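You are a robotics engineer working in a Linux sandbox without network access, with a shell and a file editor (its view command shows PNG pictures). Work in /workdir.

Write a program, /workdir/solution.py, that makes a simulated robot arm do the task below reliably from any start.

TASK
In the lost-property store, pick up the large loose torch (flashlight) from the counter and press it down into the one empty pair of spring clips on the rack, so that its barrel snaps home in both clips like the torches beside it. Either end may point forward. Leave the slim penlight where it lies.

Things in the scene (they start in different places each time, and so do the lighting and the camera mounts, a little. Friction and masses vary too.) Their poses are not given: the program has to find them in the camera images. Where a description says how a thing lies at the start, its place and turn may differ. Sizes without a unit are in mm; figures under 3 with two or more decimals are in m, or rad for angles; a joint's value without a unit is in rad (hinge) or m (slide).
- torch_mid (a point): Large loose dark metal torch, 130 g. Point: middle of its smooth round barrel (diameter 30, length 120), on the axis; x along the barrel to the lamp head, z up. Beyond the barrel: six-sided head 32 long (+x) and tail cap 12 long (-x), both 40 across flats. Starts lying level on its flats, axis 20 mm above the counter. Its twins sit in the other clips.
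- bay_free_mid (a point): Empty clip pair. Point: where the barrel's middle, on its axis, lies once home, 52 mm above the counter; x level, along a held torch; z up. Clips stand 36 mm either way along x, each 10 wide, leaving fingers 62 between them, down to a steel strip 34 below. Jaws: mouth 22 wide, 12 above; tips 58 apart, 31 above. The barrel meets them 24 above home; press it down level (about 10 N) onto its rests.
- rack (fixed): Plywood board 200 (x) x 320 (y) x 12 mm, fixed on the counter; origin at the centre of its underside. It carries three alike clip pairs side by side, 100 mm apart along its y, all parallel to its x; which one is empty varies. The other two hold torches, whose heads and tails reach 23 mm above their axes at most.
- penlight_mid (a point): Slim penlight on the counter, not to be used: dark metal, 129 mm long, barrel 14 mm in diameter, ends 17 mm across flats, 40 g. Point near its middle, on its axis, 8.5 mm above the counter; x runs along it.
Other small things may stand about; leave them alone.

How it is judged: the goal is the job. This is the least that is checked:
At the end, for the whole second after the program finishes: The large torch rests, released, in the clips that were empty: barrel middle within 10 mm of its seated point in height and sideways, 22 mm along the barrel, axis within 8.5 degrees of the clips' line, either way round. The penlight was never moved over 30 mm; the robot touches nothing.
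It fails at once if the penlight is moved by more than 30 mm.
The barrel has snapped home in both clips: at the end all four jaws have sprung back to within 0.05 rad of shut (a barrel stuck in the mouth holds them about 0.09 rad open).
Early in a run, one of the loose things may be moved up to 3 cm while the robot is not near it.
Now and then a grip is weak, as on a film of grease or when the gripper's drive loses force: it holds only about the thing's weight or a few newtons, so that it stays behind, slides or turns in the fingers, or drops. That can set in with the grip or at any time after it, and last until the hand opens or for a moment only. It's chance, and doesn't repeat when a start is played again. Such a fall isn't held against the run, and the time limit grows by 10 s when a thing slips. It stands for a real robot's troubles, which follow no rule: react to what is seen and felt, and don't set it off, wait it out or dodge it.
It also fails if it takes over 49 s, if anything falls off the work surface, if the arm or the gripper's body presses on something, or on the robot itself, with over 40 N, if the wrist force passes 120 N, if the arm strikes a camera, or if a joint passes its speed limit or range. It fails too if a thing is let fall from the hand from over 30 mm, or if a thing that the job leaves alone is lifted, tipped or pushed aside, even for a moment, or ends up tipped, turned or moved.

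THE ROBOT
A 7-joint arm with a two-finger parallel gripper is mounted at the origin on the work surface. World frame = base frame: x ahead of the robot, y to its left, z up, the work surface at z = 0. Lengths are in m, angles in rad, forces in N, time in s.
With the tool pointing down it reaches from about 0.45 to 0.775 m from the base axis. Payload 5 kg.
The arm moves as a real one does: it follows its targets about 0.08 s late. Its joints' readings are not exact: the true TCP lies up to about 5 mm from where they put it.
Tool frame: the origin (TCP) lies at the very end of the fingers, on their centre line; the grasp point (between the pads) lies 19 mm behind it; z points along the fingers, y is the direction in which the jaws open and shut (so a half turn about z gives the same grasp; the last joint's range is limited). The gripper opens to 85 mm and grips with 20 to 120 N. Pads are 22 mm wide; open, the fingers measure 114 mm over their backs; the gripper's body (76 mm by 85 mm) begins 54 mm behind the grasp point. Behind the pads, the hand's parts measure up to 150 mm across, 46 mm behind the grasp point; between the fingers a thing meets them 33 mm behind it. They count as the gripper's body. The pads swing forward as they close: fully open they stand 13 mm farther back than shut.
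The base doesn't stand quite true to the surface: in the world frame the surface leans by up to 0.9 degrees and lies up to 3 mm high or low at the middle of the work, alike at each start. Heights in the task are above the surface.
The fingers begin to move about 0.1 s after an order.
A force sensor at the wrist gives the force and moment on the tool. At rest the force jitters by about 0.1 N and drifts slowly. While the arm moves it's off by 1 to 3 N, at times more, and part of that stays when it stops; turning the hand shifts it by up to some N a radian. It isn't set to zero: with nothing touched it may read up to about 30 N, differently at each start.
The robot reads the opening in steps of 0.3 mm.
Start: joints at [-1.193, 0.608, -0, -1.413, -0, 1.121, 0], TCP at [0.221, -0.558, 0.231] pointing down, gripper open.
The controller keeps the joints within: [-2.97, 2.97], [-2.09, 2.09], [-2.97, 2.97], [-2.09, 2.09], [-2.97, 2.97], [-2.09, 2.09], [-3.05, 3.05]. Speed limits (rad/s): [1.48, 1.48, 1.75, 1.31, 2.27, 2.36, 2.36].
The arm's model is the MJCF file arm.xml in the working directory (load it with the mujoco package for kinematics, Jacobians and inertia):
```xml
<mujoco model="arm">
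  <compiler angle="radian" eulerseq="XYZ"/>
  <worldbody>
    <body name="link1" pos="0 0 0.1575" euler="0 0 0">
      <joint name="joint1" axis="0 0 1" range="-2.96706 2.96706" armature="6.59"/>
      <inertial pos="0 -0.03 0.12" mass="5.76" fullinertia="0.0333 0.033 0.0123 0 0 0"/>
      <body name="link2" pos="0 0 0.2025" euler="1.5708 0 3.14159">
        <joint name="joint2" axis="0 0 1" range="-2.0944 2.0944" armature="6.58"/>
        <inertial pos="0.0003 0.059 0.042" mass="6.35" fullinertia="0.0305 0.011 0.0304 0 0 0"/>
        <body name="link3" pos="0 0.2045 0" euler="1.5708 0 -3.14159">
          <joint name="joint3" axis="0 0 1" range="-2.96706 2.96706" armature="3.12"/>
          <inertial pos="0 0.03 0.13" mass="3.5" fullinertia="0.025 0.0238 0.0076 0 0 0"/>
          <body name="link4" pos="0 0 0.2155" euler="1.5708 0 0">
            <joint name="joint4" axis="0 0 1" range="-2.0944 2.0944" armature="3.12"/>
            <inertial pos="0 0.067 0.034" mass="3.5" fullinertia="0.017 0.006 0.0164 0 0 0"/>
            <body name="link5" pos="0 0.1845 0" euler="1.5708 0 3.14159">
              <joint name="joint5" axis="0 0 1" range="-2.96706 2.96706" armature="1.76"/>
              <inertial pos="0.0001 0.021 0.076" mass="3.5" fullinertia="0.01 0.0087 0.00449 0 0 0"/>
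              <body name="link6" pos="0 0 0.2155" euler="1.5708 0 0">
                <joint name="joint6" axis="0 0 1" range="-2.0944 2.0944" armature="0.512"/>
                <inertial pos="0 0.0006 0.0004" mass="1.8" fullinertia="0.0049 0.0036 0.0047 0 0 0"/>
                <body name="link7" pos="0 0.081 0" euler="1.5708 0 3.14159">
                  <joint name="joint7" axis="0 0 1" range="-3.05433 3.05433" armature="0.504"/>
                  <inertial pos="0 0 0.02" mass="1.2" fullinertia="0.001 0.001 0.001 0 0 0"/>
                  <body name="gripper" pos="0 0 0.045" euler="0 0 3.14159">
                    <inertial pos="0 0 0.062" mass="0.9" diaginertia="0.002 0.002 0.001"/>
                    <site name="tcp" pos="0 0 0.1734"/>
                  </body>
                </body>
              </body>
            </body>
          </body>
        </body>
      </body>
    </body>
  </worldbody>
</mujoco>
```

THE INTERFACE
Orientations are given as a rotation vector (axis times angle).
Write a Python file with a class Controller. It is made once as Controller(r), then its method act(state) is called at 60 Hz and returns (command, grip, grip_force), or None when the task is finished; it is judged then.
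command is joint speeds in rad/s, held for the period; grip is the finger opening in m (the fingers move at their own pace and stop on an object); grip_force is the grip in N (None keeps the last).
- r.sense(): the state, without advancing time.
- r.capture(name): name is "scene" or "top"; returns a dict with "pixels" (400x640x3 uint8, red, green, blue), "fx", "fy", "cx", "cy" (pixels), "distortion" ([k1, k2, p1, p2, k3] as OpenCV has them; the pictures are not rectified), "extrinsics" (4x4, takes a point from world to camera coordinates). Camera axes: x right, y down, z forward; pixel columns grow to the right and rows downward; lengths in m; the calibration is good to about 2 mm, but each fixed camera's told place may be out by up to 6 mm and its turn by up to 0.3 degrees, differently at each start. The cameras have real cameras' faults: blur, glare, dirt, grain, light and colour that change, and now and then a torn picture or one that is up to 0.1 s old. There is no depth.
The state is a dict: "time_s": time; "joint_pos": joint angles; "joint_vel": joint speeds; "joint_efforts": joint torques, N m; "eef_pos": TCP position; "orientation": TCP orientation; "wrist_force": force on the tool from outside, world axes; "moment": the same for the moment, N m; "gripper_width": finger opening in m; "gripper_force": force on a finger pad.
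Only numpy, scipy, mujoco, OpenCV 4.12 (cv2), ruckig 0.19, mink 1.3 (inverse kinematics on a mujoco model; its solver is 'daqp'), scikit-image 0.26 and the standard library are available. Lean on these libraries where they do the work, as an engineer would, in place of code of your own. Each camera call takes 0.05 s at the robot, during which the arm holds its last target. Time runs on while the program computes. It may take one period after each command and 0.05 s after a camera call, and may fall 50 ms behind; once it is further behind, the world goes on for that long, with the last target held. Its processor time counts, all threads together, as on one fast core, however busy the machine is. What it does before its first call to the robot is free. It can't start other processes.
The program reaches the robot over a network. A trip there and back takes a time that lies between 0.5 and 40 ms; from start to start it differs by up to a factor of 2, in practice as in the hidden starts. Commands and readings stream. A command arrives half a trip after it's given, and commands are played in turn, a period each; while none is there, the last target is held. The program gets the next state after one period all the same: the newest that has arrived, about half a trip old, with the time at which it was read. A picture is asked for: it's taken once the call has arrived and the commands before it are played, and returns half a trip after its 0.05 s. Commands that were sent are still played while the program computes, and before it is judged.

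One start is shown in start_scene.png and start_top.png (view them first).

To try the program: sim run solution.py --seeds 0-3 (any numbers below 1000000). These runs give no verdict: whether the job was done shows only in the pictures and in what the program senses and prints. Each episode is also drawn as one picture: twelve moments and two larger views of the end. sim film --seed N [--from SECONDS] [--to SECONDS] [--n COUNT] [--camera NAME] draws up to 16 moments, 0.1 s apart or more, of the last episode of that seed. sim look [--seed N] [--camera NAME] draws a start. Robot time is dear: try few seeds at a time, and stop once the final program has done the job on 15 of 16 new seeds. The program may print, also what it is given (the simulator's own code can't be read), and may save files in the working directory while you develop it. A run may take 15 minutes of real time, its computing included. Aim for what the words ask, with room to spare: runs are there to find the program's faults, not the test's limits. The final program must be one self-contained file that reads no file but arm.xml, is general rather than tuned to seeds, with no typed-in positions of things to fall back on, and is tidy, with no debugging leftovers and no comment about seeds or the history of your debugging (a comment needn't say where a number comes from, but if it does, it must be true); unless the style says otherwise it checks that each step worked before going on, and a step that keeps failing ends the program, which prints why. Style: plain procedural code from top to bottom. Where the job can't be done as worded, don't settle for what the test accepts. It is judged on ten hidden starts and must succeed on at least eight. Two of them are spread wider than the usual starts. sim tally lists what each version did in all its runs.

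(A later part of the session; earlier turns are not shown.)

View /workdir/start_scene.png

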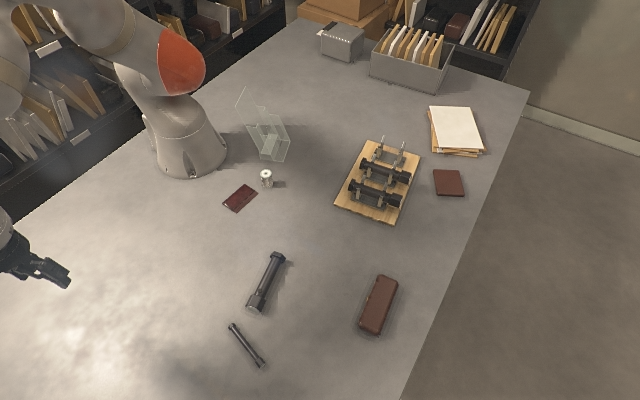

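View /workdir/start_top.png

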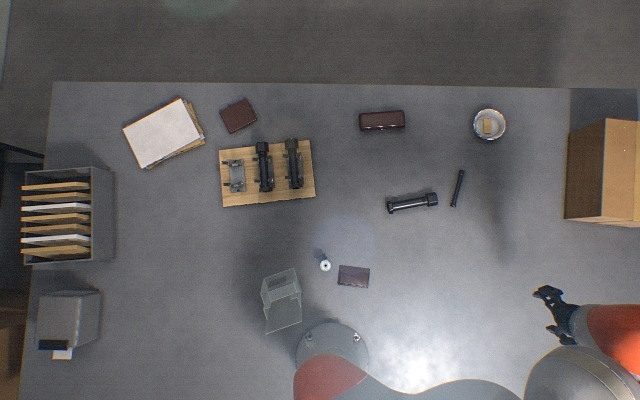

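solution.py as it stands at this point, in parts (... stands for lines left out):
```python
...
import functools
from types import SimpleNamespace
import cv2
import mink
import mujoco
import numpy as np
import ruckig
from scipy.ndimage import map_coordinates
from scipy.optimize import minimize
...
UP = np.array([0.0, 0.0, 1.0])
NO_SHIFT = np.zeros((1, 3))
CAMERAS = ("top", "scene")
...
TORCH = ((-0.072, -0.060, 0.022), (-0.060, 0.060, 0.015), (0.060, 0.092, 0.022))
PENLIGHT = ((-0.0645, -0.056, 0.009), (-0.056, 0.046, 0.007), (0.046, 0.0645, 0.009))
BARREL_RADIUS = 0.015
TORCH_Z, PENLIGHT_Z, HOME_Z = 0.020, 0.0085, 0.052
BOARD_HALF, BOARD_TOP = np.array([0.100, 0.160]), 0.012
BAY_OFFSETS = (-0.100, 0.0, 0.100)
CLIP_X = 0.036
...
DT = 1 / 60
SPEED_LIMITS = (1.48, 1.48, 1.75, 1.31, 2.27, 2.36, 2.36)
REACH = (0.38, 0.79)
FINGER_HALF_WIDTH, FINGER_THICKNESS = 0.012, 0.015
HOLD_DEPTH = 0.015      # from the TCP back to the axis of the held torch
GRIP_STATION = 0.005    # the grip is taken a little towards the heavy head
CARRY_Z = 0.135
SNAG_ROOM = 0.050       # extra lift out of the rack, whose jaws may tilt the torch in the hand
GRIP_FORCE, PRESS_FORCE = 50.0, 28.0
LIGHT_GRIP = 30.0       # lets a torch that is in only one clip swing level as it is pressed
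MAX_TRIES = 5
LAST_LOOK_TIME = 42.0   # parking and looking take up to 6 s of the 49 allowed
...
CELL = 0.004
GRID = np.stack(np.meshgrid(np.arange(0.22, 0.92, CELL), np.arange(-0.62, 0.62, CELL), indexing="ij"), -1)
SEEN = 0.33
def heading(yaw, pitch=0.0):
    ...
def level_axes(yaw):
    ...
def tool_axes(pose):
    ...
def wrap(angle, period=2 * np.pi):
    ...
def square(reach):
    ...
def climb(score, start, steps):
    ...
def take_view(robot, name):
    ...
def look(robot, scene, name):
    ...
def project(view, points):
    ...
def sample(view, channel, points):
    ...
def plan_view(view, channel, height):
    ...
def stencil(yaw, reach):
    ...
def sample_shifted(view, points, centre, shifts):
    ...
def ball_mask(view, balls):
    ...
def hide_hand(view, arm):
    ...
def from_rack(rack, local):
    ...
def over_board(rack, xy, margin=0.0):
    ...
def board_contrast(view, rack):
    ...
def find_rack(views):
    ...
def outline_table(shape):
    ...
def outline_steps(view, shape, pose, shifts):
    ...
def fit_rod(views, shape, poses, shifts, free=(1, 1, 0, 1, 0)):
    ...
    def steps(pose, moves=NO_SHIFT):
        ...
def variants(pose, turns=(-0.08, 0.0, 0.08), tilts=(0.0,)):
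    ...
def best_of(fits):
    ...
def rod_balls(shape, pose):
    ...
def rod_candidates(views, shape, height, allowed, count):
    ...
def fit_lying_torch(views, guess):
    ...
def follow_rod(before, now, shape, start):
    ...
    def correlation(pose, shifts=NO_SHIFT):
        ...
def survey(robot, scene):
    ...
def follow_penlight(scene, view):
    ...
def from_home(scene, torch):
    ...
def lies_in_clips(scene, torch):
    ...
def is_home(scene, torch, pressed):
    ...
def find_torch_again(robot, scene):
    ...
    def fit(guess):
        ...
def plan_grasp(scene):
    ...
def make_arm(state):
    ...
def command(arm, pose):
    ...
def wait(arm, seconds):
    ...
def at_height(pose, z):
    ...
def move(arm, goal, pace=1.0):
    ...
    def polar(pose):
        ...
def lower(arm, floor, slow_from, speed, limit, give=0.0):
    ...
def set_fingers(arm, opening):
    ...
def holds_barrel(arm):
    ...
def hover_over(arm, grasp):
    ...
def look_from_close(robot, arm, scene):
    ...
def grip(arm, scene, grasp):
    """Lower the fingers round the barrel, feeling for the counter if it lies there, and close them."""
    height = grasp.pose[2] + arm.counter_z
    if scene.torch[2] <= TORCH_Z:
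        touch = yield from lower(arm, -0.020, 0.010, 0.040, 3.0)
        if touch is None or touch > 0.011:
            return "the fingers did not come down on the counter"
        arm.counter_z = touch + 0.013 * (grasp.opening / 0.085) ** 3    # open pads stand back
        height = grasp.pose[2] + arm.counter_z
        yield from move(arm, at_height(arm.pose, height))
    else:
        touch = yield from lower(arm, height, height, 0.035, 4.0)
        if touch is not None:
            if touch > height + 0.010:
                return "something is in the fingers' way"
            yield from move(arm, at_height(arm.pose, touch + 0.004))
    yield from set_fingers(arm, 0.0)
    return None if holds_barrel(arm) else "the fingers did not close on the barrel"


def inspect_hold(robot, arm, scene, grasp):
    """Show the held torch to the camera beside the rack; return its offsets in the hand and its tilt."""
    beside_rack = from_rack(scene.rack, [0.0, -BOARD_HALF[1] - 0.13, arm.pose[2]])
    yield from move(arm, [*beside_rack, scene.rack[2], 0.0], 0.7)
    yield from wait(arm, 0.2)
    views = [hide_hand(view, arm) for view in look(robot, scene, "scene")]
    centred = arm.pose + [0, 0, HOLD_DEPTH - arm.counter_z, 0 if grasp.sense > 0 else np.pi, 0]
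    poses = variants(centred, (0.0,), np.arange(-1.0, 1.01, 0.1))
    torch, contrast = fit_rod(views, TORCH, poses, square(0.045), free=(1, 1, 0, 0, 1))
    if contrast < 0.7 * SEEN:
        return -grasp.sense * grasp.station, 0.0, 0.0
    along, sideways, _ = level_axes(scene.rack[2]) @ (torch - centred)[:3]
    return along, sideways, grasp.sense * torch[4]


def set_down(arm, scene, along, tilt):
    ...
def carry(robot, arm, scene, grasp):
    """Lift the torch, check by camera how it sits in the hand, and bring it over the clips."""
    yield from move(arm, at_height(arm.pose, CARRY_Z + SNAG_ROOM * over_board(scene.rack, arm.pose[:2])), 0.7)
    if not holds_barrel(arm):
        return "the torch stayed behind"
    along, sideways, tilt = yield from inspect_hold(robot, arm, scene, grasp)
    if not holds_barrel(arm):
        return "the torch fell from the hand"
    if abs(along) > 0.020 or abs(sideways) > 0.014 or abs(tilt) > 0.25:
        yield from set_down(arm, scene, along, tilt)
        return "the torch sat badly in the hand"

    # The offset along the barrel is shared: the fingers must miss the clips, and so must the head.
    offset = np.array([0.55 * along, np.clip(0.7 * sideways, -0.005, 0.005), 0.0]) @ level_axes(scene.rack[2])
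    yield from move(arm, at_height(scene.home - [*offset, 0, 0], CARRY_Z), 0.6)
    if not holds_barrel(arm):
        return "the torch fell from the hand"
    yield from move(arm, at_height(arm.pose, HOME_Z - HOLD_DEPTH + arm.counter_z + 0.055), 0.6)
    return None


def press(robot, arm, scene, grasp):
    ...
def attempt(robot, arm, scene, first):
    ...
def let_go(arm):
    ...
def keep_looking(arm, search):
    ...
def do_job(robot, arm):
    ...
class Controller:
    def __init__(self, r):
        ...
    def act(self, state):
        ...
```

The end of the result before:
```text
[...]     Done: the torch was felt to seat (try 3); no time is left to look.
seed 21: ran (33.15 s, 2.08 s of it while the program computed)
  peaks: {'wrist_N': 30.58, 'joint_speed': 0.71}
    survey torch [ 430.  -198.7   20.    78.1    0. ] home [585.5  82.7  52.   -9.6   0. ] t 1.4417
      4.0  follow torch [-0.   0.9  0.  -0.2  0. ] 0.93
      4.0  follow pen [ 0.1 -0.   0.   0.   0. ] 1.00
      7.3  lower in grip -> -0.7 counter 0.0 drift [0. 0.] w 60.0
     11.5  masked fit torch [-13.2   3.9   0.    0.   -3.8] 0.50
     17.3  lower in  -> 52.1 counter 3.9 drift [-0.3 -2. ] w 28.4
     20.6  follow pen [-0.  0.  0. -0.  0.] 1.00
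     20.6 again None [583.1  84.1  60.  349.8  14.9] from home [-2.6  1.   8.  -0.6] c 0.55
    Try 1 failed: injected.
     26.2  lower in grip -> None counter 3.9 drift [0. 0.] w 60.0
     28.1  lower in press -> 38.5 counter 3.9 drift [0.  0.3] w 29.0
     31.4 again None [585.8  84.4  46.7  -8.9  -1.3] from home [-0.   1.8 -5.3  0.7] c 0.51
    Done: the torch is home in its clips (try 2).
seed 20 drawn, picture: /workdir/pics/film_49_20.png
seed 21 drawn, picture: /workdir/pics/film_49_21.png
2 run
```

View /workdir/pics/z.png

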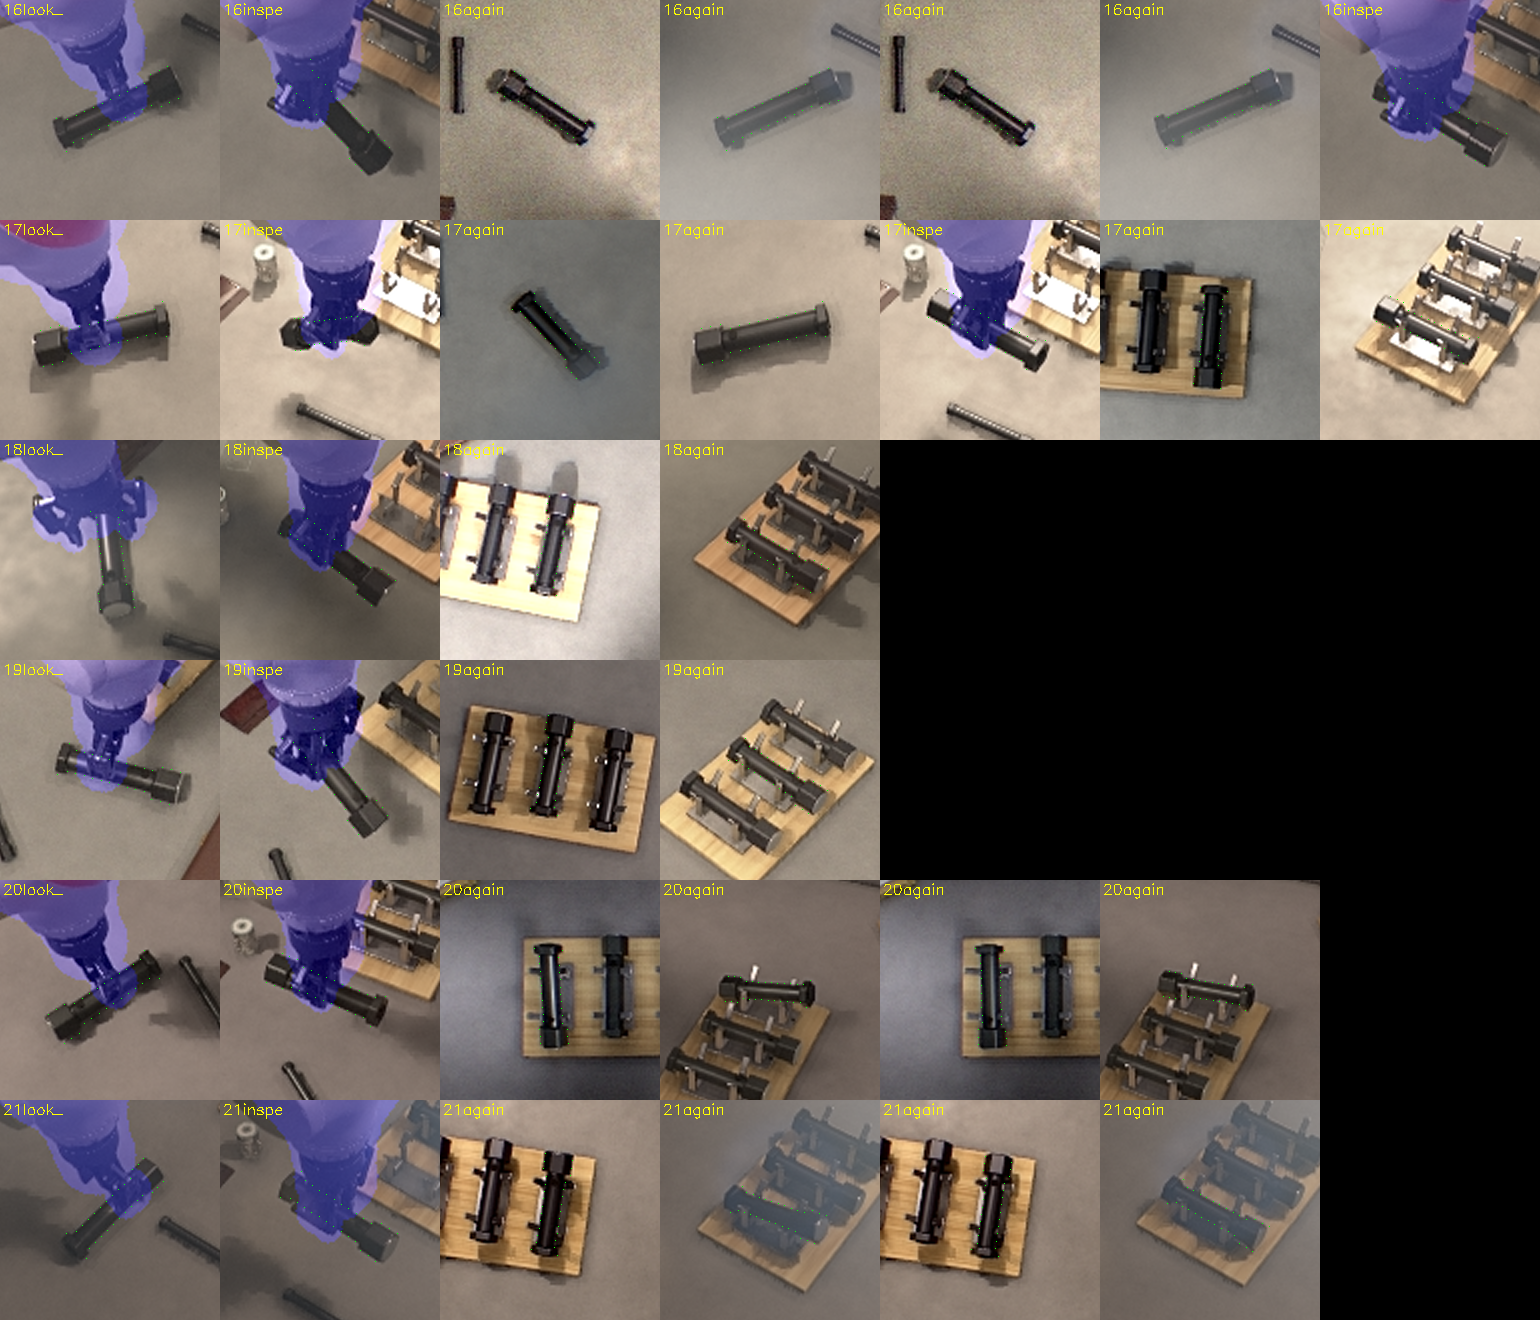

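```bash
cd /workdir; python - <<'E'
import pickle,numpy as np
np.set_printoptions(precision=1,suppress=True,linewidth=200)
for s,a,b in ((20,27.8,30.4),(20,40,41.6),(21,26.7,28.4),(19,15.5,19),(16,28.8,30.5)):
  o=pickle.load(open(f'data/r{s}.pkl','rb')); L=o['log']; w0=None; print(s)
  for i,(tag,p,st) in enumerate(L):
    w=np.r_[st['wrist_force'],st['moment']*100]
    if a<st['time_s']<b:
      if w0 is None: w0=w
      if i%8==0: print(tag,'%.2f'%st['time_s'],st['eef_pos'][2:]*1e3,w-w0,'%.1f %.1f'%(st['gripper_width']*1e3,st['gripper_force']))
E
```

```text
20
press 27.85 [53.2] [-0.2  0.4 -1.   5.1  2.5 -2.5] 29.2 26.3
press 27.98 [53.2] [ 0.   0.4 -0.5  6.5 -2.2 -3.5] 29.5 13.4
press 28.12 [53.2] [ 0.   0.4 -0.5  7.3 -2.9 -3. ] 29.5 13.3
press 28.25 [52.4] [  1.    0.3   0.    4.4 -12.6  -1.5] 29.5 13.3
press 28.38 [49.7] [  0.7   0.4   0.1   5.5 -12.8  -2.2] 29.5 13.3
press 28.52 [46.8] [  0.5   0.2  -0.3   1.6 -14.   -2.6] 29.5 13.3
press 28.65 [44.5] [  0.6   0.4  -0.3   0.9 -13.7  -2. ] 29.5 13.3
press 28.78 [43.] [  0.2   0.3   0.1   0.4 -12.3  -2.8] 29.5 13.3
press 28.92 [41.6] [  0.4   0.3  -0.3  -0.7 -12.9  -2.7] 29.5 13.3
press 29.05 [40.1] [  0.4   0.3  -0.1  -2.3 -12.6  -2.7] 29.5 13.3
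press 29.18 [38.6] [  0.4   0.5  -0.2  -3.5 -13.4  -1.8] 29.5 13.3
press 29.32 [37.2] [  0.5   0.2  -0.1  -4.6 -12.4  -2.7] 29.5 13.3
press 29.45 [35.8] [-0.7  0.4  5.6 -5.2 20.2 -1.2] 29.2 31.8
press 29.58 [34.5] [-0.5  1.   9.7  6.  44.6 -0.7] 29.2 31.9
press 29.72 [33.1] [-0.5  1.2  8.9 14.  38.1 -0.5] 29.2 31.8
press 29.85 [31.7] [-0.4  1.2  8.5 16.4 38.4 -0.6] 29.2 31.6
let_go 29.98 [30.6] [ 0.3  1.3  7.2 10.5 20.8  2.9] 29.2 31.5
let_go 30.12 [30.1] [   0.1   -6.8   -1.5 -130.   -13.    -0.4] 47.5 0.0
let_go 30.25 [30.1] [   0.1   -6.7   -1.6 -131.5  -11.6   -0.8] 50.1 0.0
let_go 30.38 [30.2] [   0.3   -6.6   -1.6 -130.1  -12.5   -1.3] 50.1 0.0
20
grip 40.11 [48.2] [ 0.  -0.1  0.  -0.6  0.1  0.4] 29.0 33.6
press 40.24 [48.2] [ 0.1  0.   0.2 -1.8 -0.2  0.6] 29.0 33.6
press 40.38 [48.2] [ 0.   0.   0.  -0.3  1.   2.2] 29.0 33.6
press 40.51 [48.2] [-0.1 -0.1  1.5 -1.7  5.9 -0.5] 29.0 33.8
press 40.64 [47.] [  0.4  -0.6   8.3 -11.4  12.3   2.1] 29.0 34.4
press 40.77 [44.9] [  1.2  -0.7   8.8 -16.9   7.5   3.5] 29.0 34.3
press 40.91 [43.4] [ 1.6 -0.4  7.  -8.5  0.   1.8] 29.0 34.1
press 41.04 [41.9] [  1.5  -1.1   5.4 -24.8  -9.3   1. ] 29.0 33.9
press 41.17 [40.4] [  1.6  -1.9   7.3 -30.7  -3.2  -3.9] 29.0 34.1
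let_go 41.31 [40.2] [ -1.2  -1.   10.  -12.8  50.1  -4.6] 29.0 34.3
let_go 41.44 [41.1] [  -0.    -5.7   -0.7 -108.    -8.9   -4. ] 37.3 1.6
let_go 41.58 [41.] [   0.2   -8.2    0.  -165.7   -9.7   -6.5] 49.9 0.0
21
press 26.75 [49.9] [ 0.1 -0.1  0.  -0.2 -0.9  2. ] 29.0 33.9
press 26.88 [49.9] [ 0.1  0.   0.  -1.1  0.5  1.1] 29.0 33.9
press 27.02 [49.9] [-0.   0.   0.1 -0.2  1.8  1.2] 29.0 33.9
press 27.15 [49.8] [-0.3 -0.1  2.7 -2.4  6.4  3.3] 29.0 34.1
press 27.28 [48.1] [ 0.1  0.2  9.7  4.  38.7  6. ] 29.0 34.7
press 27.42 [45.4] [ 0.6 -0.2  8.6  6.4 18.7  6.7] 29.0 34.5
press 27.55 [43.6] [0.9 0.1 7.  8.5 7.7 6.3] 29.0 34.4
press 27.68 [42.1] [ 1.1  0.3  6.5 14.   3.8  6. ] 29.0 34.3
press 27.82 [40.6] [ 1.3 -0.4  6.5 -3.3  2.5  5.1] 29.0 34.3
press 27.95 [39.2] [ 1.8  0.7  6.5 19.7 -6.1  5.2] 29.0 34.4
let_go 28.08 [38.4] [ -4.3  -0.7  31.8 -14.9 126.5   8.4] 29.0 36.9
let_go 28.22 [39.4] [  1.6   4.1  -0.8  78.6 -32.1   3.2] 34.7 0.9
let_go 28.35 [39.5] [  1.6   5.5  -0.4 112.7 -32.    0.8] 49.9 0.0
19
press 15.59 [90.3] [-0.1 -0.3  0.3 -3.   0.2 -0.8] 28.4 49.3
press 15.72 [87.4] [-0.4 -0.3 -0.1 -5.1  6.2 -2.3] 28.4 49.3
press 15.86 [84.4] [-0.8 -0.1 -0.5 -6.1 14.7 -0.9] 28.4 49.2
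press 15.99 [81.5] [-1.  -0.4 -1.3 -6.  23.3 -1.7] 28.4 49.2
press 16.12 [78.5] [-1.2 -0.5 -1.1 -8.2 28.7 -1.7] 28.4 49.2
press 16.26 [75.6] [-1.6 -0.2 -1.6 -9.5 35.8 -3.4] 28.4 49.2
press 16.39 [72.6] [-2.1 -0.8 -1.6 -8.9 45.6 -3.6] 28.4 49.2
press 16.52 [69.9] [  0.1  -1.1   4.  -29.  -26.1  -2.7] 28.4 49.6
press 16.66 [67.2] [   4.1   -1.5    5.5  -37.  -130.     0.3] 28.4 49.1
press 16.79 [64.4] [  0.9  -2.3   9.9 -58.5 -75.1  -6.4] 28.4 49.2
press 16.93 [61.6] [  1.3  -2.6   9.1 -64.7 -76.2  -8. ] 28.4 49.0
press 17.06 [59.] [   0.7   -4.2   11.1 -101.1  -65.5   -7.4] 28.4 49.2
press 17.19 [56.5] [  0.2  -2.5  12.1 -62.7 -56.    3.2] 28.4 49.3
press 17.32 [54.3] [ -0.4  -2.6  11.  -49.9 -38.    2.2] 28.4 49.1
press 17.46 [52.] [ -0.8  -1.3  13.5 -34.3 -40.1   2.5] 28.4 49.4
press 17.59 [50.3] [ -1.6  -1.5  13.5 -36.6 -21.4   0.8] 28.4 49.5
press 17.73 [49.] [ -0.9  -1.6  11.2 -35.3 -31.6   2.9] 28.4 49.3
press 17.86 [47.9] [ -2.3  -1.2  12.8 -33.7 -10.9   1.6] 28.4 49.4
press 17.99 [46.6] [ -2.1  -1.4  11.  -34.1  -9.1  -0.5] 28.4 49.4
press 18.12 [45.4] [ -1.4  -1.5   8.3 -41.  -13.2  -2.5] 28.4 49.2
press 18.26 [44.1] [ -3.1  -0.8  11.3 -23.7   5.4  -0.9] 28.4 49.5
press 18.39 [42.8] [ -3.4  -0.2  10.5 -18.1  15.8  -0.4] 28.4 49.5
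press 18.52 [41.5] [ -3.6  -0.9  10.9 -30.3  24.5   0.2] 28.4 49.6
let_go 18.66 [40.5] [ -8.5  -1.5  34.  -46.4 127.2  -1.8] 28.4 52.0
let_go 18.79 [41.7] [ -1.9  -0.8  -0.5 -14.6  29.7  -3.9] 30.8 0.0
let_go 18.93 [41.6] [ -1.2  -0.7  -0.5 -12.6  27.   -4. ] 49.3 0.0
16
grip 28.93 [9.7] [-0.  -0.2 -0.2 -1.1  0.5 -1.4] 45.7 0.0
grip 29.07 [9.9] [-1.4  0.6 13.8 19.5 35.5  6.7] 28.4 48.3
grip 29.20 [9.9] [-1.4  0.8  9.4 17.3 30.4  6.6] 28.4 48.6
carry 29.33 [9.9] [ 0.   0.1 -2.   1.4  0.4  0.6] 29.5 14.9
carry 29.47 [14.2] [-0.6 -0.4 -2.  -3.  -0.4 -2.3] 29.5 9.2
carry 29.60 [27.6] [-0.6 -0.4 -0.1 -1.1  1.1 -0. ] 29.0 2.7
carry 29.73 [49.] [-0.  -0.1 -0.   0.5  1.4 -0. ] 8.9 0.0
carry 29.87 [72.4] [-0.4  0.4  0.4  0.3  0.1 -0. ] 0.0 0.0
carry 30.00 [95.7] [ 0.1  0.1  0.4 -1.5  0.6  0. ] 0.0 0.0
carry 30.13 [117.1] [-0.4 -0.5  0.9 -2.   2.3  0.3] 0.0 0.0
carry 30.27 [130.5] [ 0.2 -0.7  0.9 -0.7  0.2 -1.1] 0.0 0.0
let_go 30.40 [134.8] [-0.3 -0.2  0.5 -0.1  0.9  0.7] 0.0 0.0
```

```bash
cd /workdir; python - <<'E'
s=open('solution.py').read()
def rep(a,b,n=1):
    global s
    assert s.count(a)==n,a
    s=s.replace(a,b)
rep('''< 0.034

''','''< 0.034


def hand_is_empty(arm):
    return arm.state["gripper_width"] < 0.012

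''')
rep("    if not holds_barrel(arm):\n","    if hand_is_empty(arm):\n",4)
rep("    if abs(along) > 0.020 or","    if not holds_barrel(arm) or abs(along) > 0.020 or")
rep("0.010, 0.040, 3.0)","0.010, 0.040, 5.0)")
rep("0.035, 4.0)","0.035, 6.0)")
rep('''arm.pose[2]])
    yield from move(arm, [*beside_rack, scene.rack[2], 0.0], 0.7)''','''0.0])[:2]
    beside_rack *= np.clip(np.hypot(*beside_rack), 0.48, 0.74) / np.hypot(*beside_rack)
    yield from move(arm, [*beside_rack, arm.pose[2], scene.rack[2], 0.0], 0.7)''')
open('solution.py','w').write(s)
E
sed -n '/moving the arm/,$p' solution.py; awk 'length>120' solution.py; sim run solution.py --seeds 1000-1007 | sed 's/peaks (forces.*limit)/peaks/' | grep -v printed:
```

```text
# ---------------------------------------------------------------- moving the arm

def make_arm(state):
    """The arm's commanded pose (x, y, z, yaw, pitch), its grip and its inverse kinematics."""
    model = mujoco.MjModel.from_xml_path("arm.xml")
    arm = SimpleNamespace(state=state, opening=0.085, grip_force=GRIP_FORCE, counter_z=0.0)
    arm.config = mink.Configuration(model, state["joint_pos"])
    arm.tool = mink.FrameTask("tcp", "site", position_cost=25.0, orientation_cost=1.0)
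    arm.elbow = mink.PostureTask(model, cost=[0, 0, 0.3, 0, 0, 0, 0])
    arm.elbow.set_target(np.zeros(7))
    speeds = {f"joint{i + 1}": 0.8 * limit for i, limit in enumerate(SPEED_LIMITS)}
    arm.limits = [mink.ConfigurationLimit(model, min_distance_from_limits=0.03), mink.VelocityLimit(model, speeds)]
    tcp = arm.config.get_transform_frame_to_world("tcp", "site").as_matrix()
    arm.pose = np.array([*tcp[:3, 3], np.arctan2(tcp[1, 0], tcp[0, 0]), 0.0])
    arm.parked = arm.pose.copy()
    return arm


def command(arm, pose):
    arm.pose = np.array(pose, float)
    turn = mink.SO3.from_matrix(tool_axes(arm.pose).T)
    arm.tool.set_target(mink.SE3.from_rotation_and_translation(turn, arm.pose[:3]))
    speeds = mink.solve_ik(arm.config, [arm.tool, arm.elbow], DT, "daqp", damping=1e-4, limits=arm.limits)
    arm.config.integrate_inplace(speeds, DT)
    return speeds, arm.opening, arm.grip_force


def wait(arm, seconds):
    for _ in range(round(seconds / DT)):
        yield command(arm, arm.pose)


def at_height(pose, z):
    return np.array([pose[0], pose[1], z, pose[3], pose[4]])


def move(arm, goal, pace=1.0):
    """Move smoothly in polar coordinates about the base, which keeps the path within reach."""
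    def polar(pose):
        azimuth = np.arctan2(pose[1], pose[0])
        return [azimuth, np.hypot(pose[0], pose[1]), pose[2], pose[3] - azimuth, pose[4]]

    rates = np.array([1.0, 0.25, 0.25, 1.6, 0.6])
    plan, path = ruckig.InputParameter(5), ruckig.Trajectory(5)
    plan.current_position, plan.target_position = polar(arm.pose), polar(goal)
    plan.max_velocity, plan.max_acceleration, plan.max_jerk = pace * rates, 3 * pace * rates, 25 * rates
    plan.synchronization = ruckig.Synchronization.Phase
    ruckig.Ruckig(5).calculate(plan, path)
    for t in np.arange(DT, path.duration + DT, DT):
        azimuth, radius, z, twist, pitch = path.at_time(min(t, path.duration))[0]
        yield command(arm, [*(radius * heading(azimuth)[:2]), z, azimuth + twist, pitch])


def lower(arm, floor, slow_from, speed, limit, give=0.0):
    """Go down to floor, creeping below slow_from; return the height at which the force met limit.

    With give, in m/s per N, the hand yields to sideways force. Returns None if nothing stopped it.
    """
    yield from wait(arm, 0.2)
    readings = []
    for order in wait(arm, 0.1):
        yield order
        readings.append(arm.state["wrist_force"])
    zero, sideways, rate = np.mean(readings, axis=0), level_axes(arm.pose[3])[1], 0.0
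    while arm.pose[2] > floor:
        force = arm.state["wrist_force"] - zero
        if force[2] > limit or np.hypot(*force[:2]) > 30.0:
            height = arm.state["eef_pos"][2]
            yield command(arm, at_height(arm.pose, height + 0.001))
            return height
        wanted = min(speed, 0.011 + 5.0 * max(arm.pose[2] - slow_from, 0.0))
        rate = min(rate + 0.15 * DT, wanted * np.clip(1.3 - force[2] / limit, 0.3, 1.0))
        drift = np.clip(give * (force @ sideways), -0.010, 0.010)
        yield command(arm, arm.pose + [*(DT * (drift * sideways - rate * UP)), 0, 0])
    return None


def set_fingers(arm, opening):
    """Order an opening and wait until the fingers have stopped."""
    arm.opening = opening
    yield from wait(arm, 0.3)
    for _ in range(12):
        before = arm.state["gripper_width"]
        yield from wait(arm, 0.1)
        if abs(arm.state["gripper_width"] - before) < 0.0005:
            break


def holds_barrel(arm):
    return 0.022 < arm.state["gripper_width"] < 0.034


def hand_is_empty(arm):
    return arm.state["gripper_width"] < 0.012


# ---------------------------------------------------------------- the steps of the job

def hover_over(arm, grasp):
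    arm.opening = grasp.opening
    if np.linalg.norm(grasp.pose[:2] - arm.pose[:2]) > 0.05:
        yield from move(arm, at_height(grasp.pose, max(CARRY_Z, grasp.pose[2] + 0.075)))
    yield from move(arm, at_height(grasp.pose, grasp.pose[2] + 0.058))


def look_from_close(robot, arm, scene):
    """With the hand over the torch, see whether it or the penlight has been moved meanwhile."""
    yield from wait(arm, 0.2)
    view = hide_hand(look(robot, scene, "scene")[0], arm)
    torch = follow_rod(scene.first_view, view, TORCH, scene.torch)
    if torch is None:
        return "the torch is no longer seen where it lay"
    scene.torch = torch
    follow_penlight(scene, view)
    return None


def grip(arm, scene, grasp):
    """Lower the fingers round the barrel, feeling for the counter if it lies there, and close them."""
    height = grasp.pose[2] + arm.counter_z
    if scene.torch[2] <= TORCH_Z:
        touch = yield from lower(arm, -0.020, 0.010, 0.040, 5.0)
        if touch is None or touch > 0.011:
            return "the fingers did not come down on the counter"
        arm.counter_z = touch + 0.013 * (grasp.opening / 0.085) ** 3    # open pads stand back
        height = grasp.pose[2] + arm.counter_z
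        yield from move(arm, at_height(arm.pose, height))
    else:
        touch = yield from lower(arm, height, height, 0.035, 6.0)
        if touch is not None:
            if touch > height + 0.010:
                return "something is in the fingers' way"
            yield from move(arm, at_height(arm.pose, touch + 0.004))
    yield from set_fingers(arm, 0.0)
    return None if holds_barrel(arm) else "the fingers did not close on the barrel"


def inspect_hold(robot, arm, scene, grasp):
    """Show the held torch to the camera beside the rack; return its offsets in the hand and its tilt."""
    beside_rack = from_rack(scene.rack, [0.0, -BOARD_HALF[1] - 0.13, 0.0])[:2]
    beside_rack *= np.clip(np.hypot(*beside_rack), 0.48, 0.74) / np.hypot(*beside_rack)
    yield from move(arm, [*beside_rack, arm.pose[2], scene.rack[2], 0.0], 0.7)
    yield from wait(arm, 0.2)
    views = [hide_hand(view, arm) for view in look(robot, scene, "scene")]
    centred = arm.pose + [0, 0, HOLD_DEPTH - arm.counter_z, 0 if grasp.sense > 0 else np.pi, 0]
    poses = variants(centred, (0.0,), np.arange(-1.0, 1.01, 0.1))
    torch, contrast = fit_rod(views, TORCH, poses, square(0.045), free=(1, 1, 0, 0, 1))
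    if contrast < 0.7 * SEEN:
        return -grasp.sense * grasp.station, 0.0, 0.0
    along, sideways, _ = level_axes(scene.rack[2]) @ (torch - centred)[:3]
    return along, sideways, grasp.sense * torch[4]


def set_down(arm, scene, along, tilt):
    """Lay the held torch back where it was last taken off the counter.

    The wrist takes out some of its tilt in the hand; the counter swings it the rest of the way.
    """
    rest = scene.rest - [*(along * heading(scene.rest[3])), 0, np.clip(tilt, -0.45, 0.45)]
    clear = rest[2] + 0.030 + 0.100 * abs(np.sin(tilt))
    yield from move(arm, at_height(rest, max(arm.pose[2], clear)), 0.7)
    yield from move(arm, at_height(rest, clear), 0.7)
    yield from lower(arm, rest[2] - 0.002, rest[2], 0.040, 15.0)


def carry(robot, arm, scene, grasp):
    """Lift the torch, check by camera how it sits in the hand, and bring it over the clips."""
    yield from move(arm, at_height(arm.pose, CARRY_Z + SNAG_ROOM * over_board(scene.rack, arm.pose[:2])), 0.7)
    if hand_is_empty(arm):
        return "the torch stayed behind"
    along, sideways, tilt = yield from inspect_hold(robot, arm, scene, grasp)
    if hand_is_empty(arm):
        return "the torch fell from the hand"
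    if not holds_barrel(arm) or abs(along) > 0.020 or abs(sideways) > 0.014 or abs(tilt) > 0.25:
        yield from set_down(arm, scene, along, tilt)
        return "the torch sat badly in the hand"

    # The offset along the barrel is shared: the fingers must miss the clips, and so must the head.
    offset = np.array([0.55 * along, np.clip(0.7 * sideways, -0.005, 0.005), 0.0]) @ level_axes(scene.rack[2])
    yield from move(arm, at_height(scene.home - [*offset, 0, 0], CARRY_Z), 0.6)
    if hand_is_empty(arm):
        return "the torch fell from the hand"
    yield from move(arm, at_height(arm.pose, HOME_Z - HOLD_DEPTH + arm.counter_z + 0.055), 0.6)
    return None


def press(robot, arm, scene, grasp):
    """Press the barrel through the jaws, giving way sideways, until it stops on the rests."""
    seated = HOME_Z - HOLD_DEPTH + arm.counter_z
    stop = yield from lower(arm, seated - 0.011, seated + 0.003, 0.022, PRESS_FORCE, give=0.0012)
    if hand_is_empty(arm):
        return "the torch left the hand over the clips"
    if stop is None:
        return "the torch slid in the fingers while being pressed"
    if stop > seated + 0.022:
        yield from move(arm, at_height(arm.pose, CARRY_Z + SNAG_ROOM), 0.7)
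        along, _, tilt = yield from inspect_hold(robot, arm, scene, grasp)
        yield from set_down(arm, scene, along, tilt)
        return "the torch did not enter the clips"
    if stop > seated + 0.005:
        return "the press stopped short"
    return None


def attempt(robot, arm, scene, first):
    """One try at getting the torch home from where it was last seen."""
    grasp = plan_grasp(scene)
    if not REACH[0] < np.hypot(*grasp.pose[:2]) < REACH[1]:
        return "the torch lies out of reach"
    yield from hover_over(arm, grasp)
    if first:
        scene.rest = grasp.pose
        problem = yield from look_from_close(robot, arm, scene)
        if problem:
            return problem
        grasp = plan_grasp(scene)
        yield from hover_over(arm, grasp)

    in_clips = lies_in_clips(scene, scene.torch)
    arm.grip_force = LIGHT_GRIP if in_clips else GRIP_FORCE
    problem = yield from grip(arm, scene, grasp)
    if problem:
        return problem
    if scene.torch[2] <= TORCH_Z:
        scene.rest = arm.pose
    if not in_clips:
        problem = yield from carry(robot, arm, scene, grasp)
    return problem or (yield from press(robot, arm, scene, grasp))


def let_go(arm):
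    if arm.opening == 0.0:
        yield from set_fingers(arm, max(0.050, arm.state["gripper_width"] + 0.010))
    yield from move(arm, at_height(arm.pose, max(CARRY_Z + 0.02, arm.pose[2])))


def keep_looking(arm, search):
    """Run a search up to three times, until it reports no problem."""
    for _ in range(3):
        problem = search()
        if problem is None:
            break
        yield from wait(arm, 0.2)
    return problem


def do_job(robot, arm):
    scene = SimpleNamespace()
    problem = yield from keep_looking(arm, lambda: survey(robot, scene))
    if problem:
        print(f"Stopped: {problem}.")
        return
    for number in range(1, MAX_TRIES + 1):
        problem = yield from attempt(robot, arm, scene, first=number == 1)
        yield from let_go(arm)
        if problem is None and arm.state["time_s"] > LAST_LOOK_TIME:
            print(f"Done: the torch was felt to seat (try {number}); no time is left to look.")
            return
        yield from move(arm, arm.parked)
        yield from wait(arm, 0.2)
        lost = yield from keep_looking(arm, lambda: find_torch_again(robot, scene))
        if lost:
            print(f"Stopped: {lost}" + (f", after {problem}." if problem else "."))
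            return
        if is_home(scene, scene.torch, pressed=problem is None):
            print(f"Done: the torch is home in its clips (try {number}).")
            return
        problem = problem or "the torch is not seen to be home"
        print(f"Try {number} failed: {problem}.")
    print(f"Stopped: {problem}, and no tries are left.")


class Controller:
    def __init__(self, r):
        self.arm = make_arm(r.sense())
        self.job = do_job(r, self.arm)

    def act(self, state):
        self.arm.state = state
        return next(self.job, None)
seed 1000: ran (21.39 s, 1.93 s of it while the program computed)
  peaks: {'wrist_N': 29.64, 'joint_speed': 0.67}
    Done: the torch is home in its clips (try 1).
seed 1001: ran (21.05 s, 1.72 s of it while the program computed)
  peaks: {'wrist_N': 27.45, 'joint_speed': 0.67}
    Done: the torch is home in its clips (try 1).
seed 1002: ran (22.19 s, 1.28 s of it while the program computed)
  peaks: {'wrist_N': 28.45, 'joint_speed': 0.67}
    Done: the torch is home in its clips (try 1).
seed 1003: ran (23.24 s, 2.32 s of it while the program computed)
  peaks: {'wrist_N': 31.74, 'joint_speed': 0.67}
    Done: the torch is home in its clips (try 1).
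seed 1004: ran (21.69 s, 1.41 s of it while the program computed)
  peaks: {'wrist_N': 31.04, 'joint_speed': 0.67}
    Done: the torch is home in its clips (try 1).
seed 1005: ran (21.22 s, 1.77 s of it while the program computed)
  peaks: {'wrist_N': 34.64, 'joint_speed': 0.67}
    Done: the torch is home in its clips (try 1).
seed 1006: ran (22.14 s, 1.45 s of it while the program computed)
  peaks: {'wrist_N': 30.09, 'joint_speed': 0.67}
    Done: the torch is home in its clips (try 1).
seed 1007: ran (23.32 s, 3.14 s of it while the program computed)
  peaks: {'wrist_N': 30.45, 'joint_speed': 0.67}
    Done: the torch is home in its clips (try 1).
seed 1000 drawn, picture: /workdir/pics/film_57_1000.png
seed 1001 drawn, picture: /workdir/pics/film_57_1001.png
seed 1002 drawn, picture: /workdir/pics/film_57_1002.png
seed 1003 drawn, picture: /workdir/pics/film_57_1003.png
seed 1004 drawn, picture: /workdir/pics/film_57_1004.png
seed 1005 drawn, picture: /workdir/pics/film_57_1005.png
seed 1006 drawn, picture: /workdir/pics/film_57_1006.png
seed 1007 drawn, picture: /workdir/pics/film_57_1007.png
8 run
```

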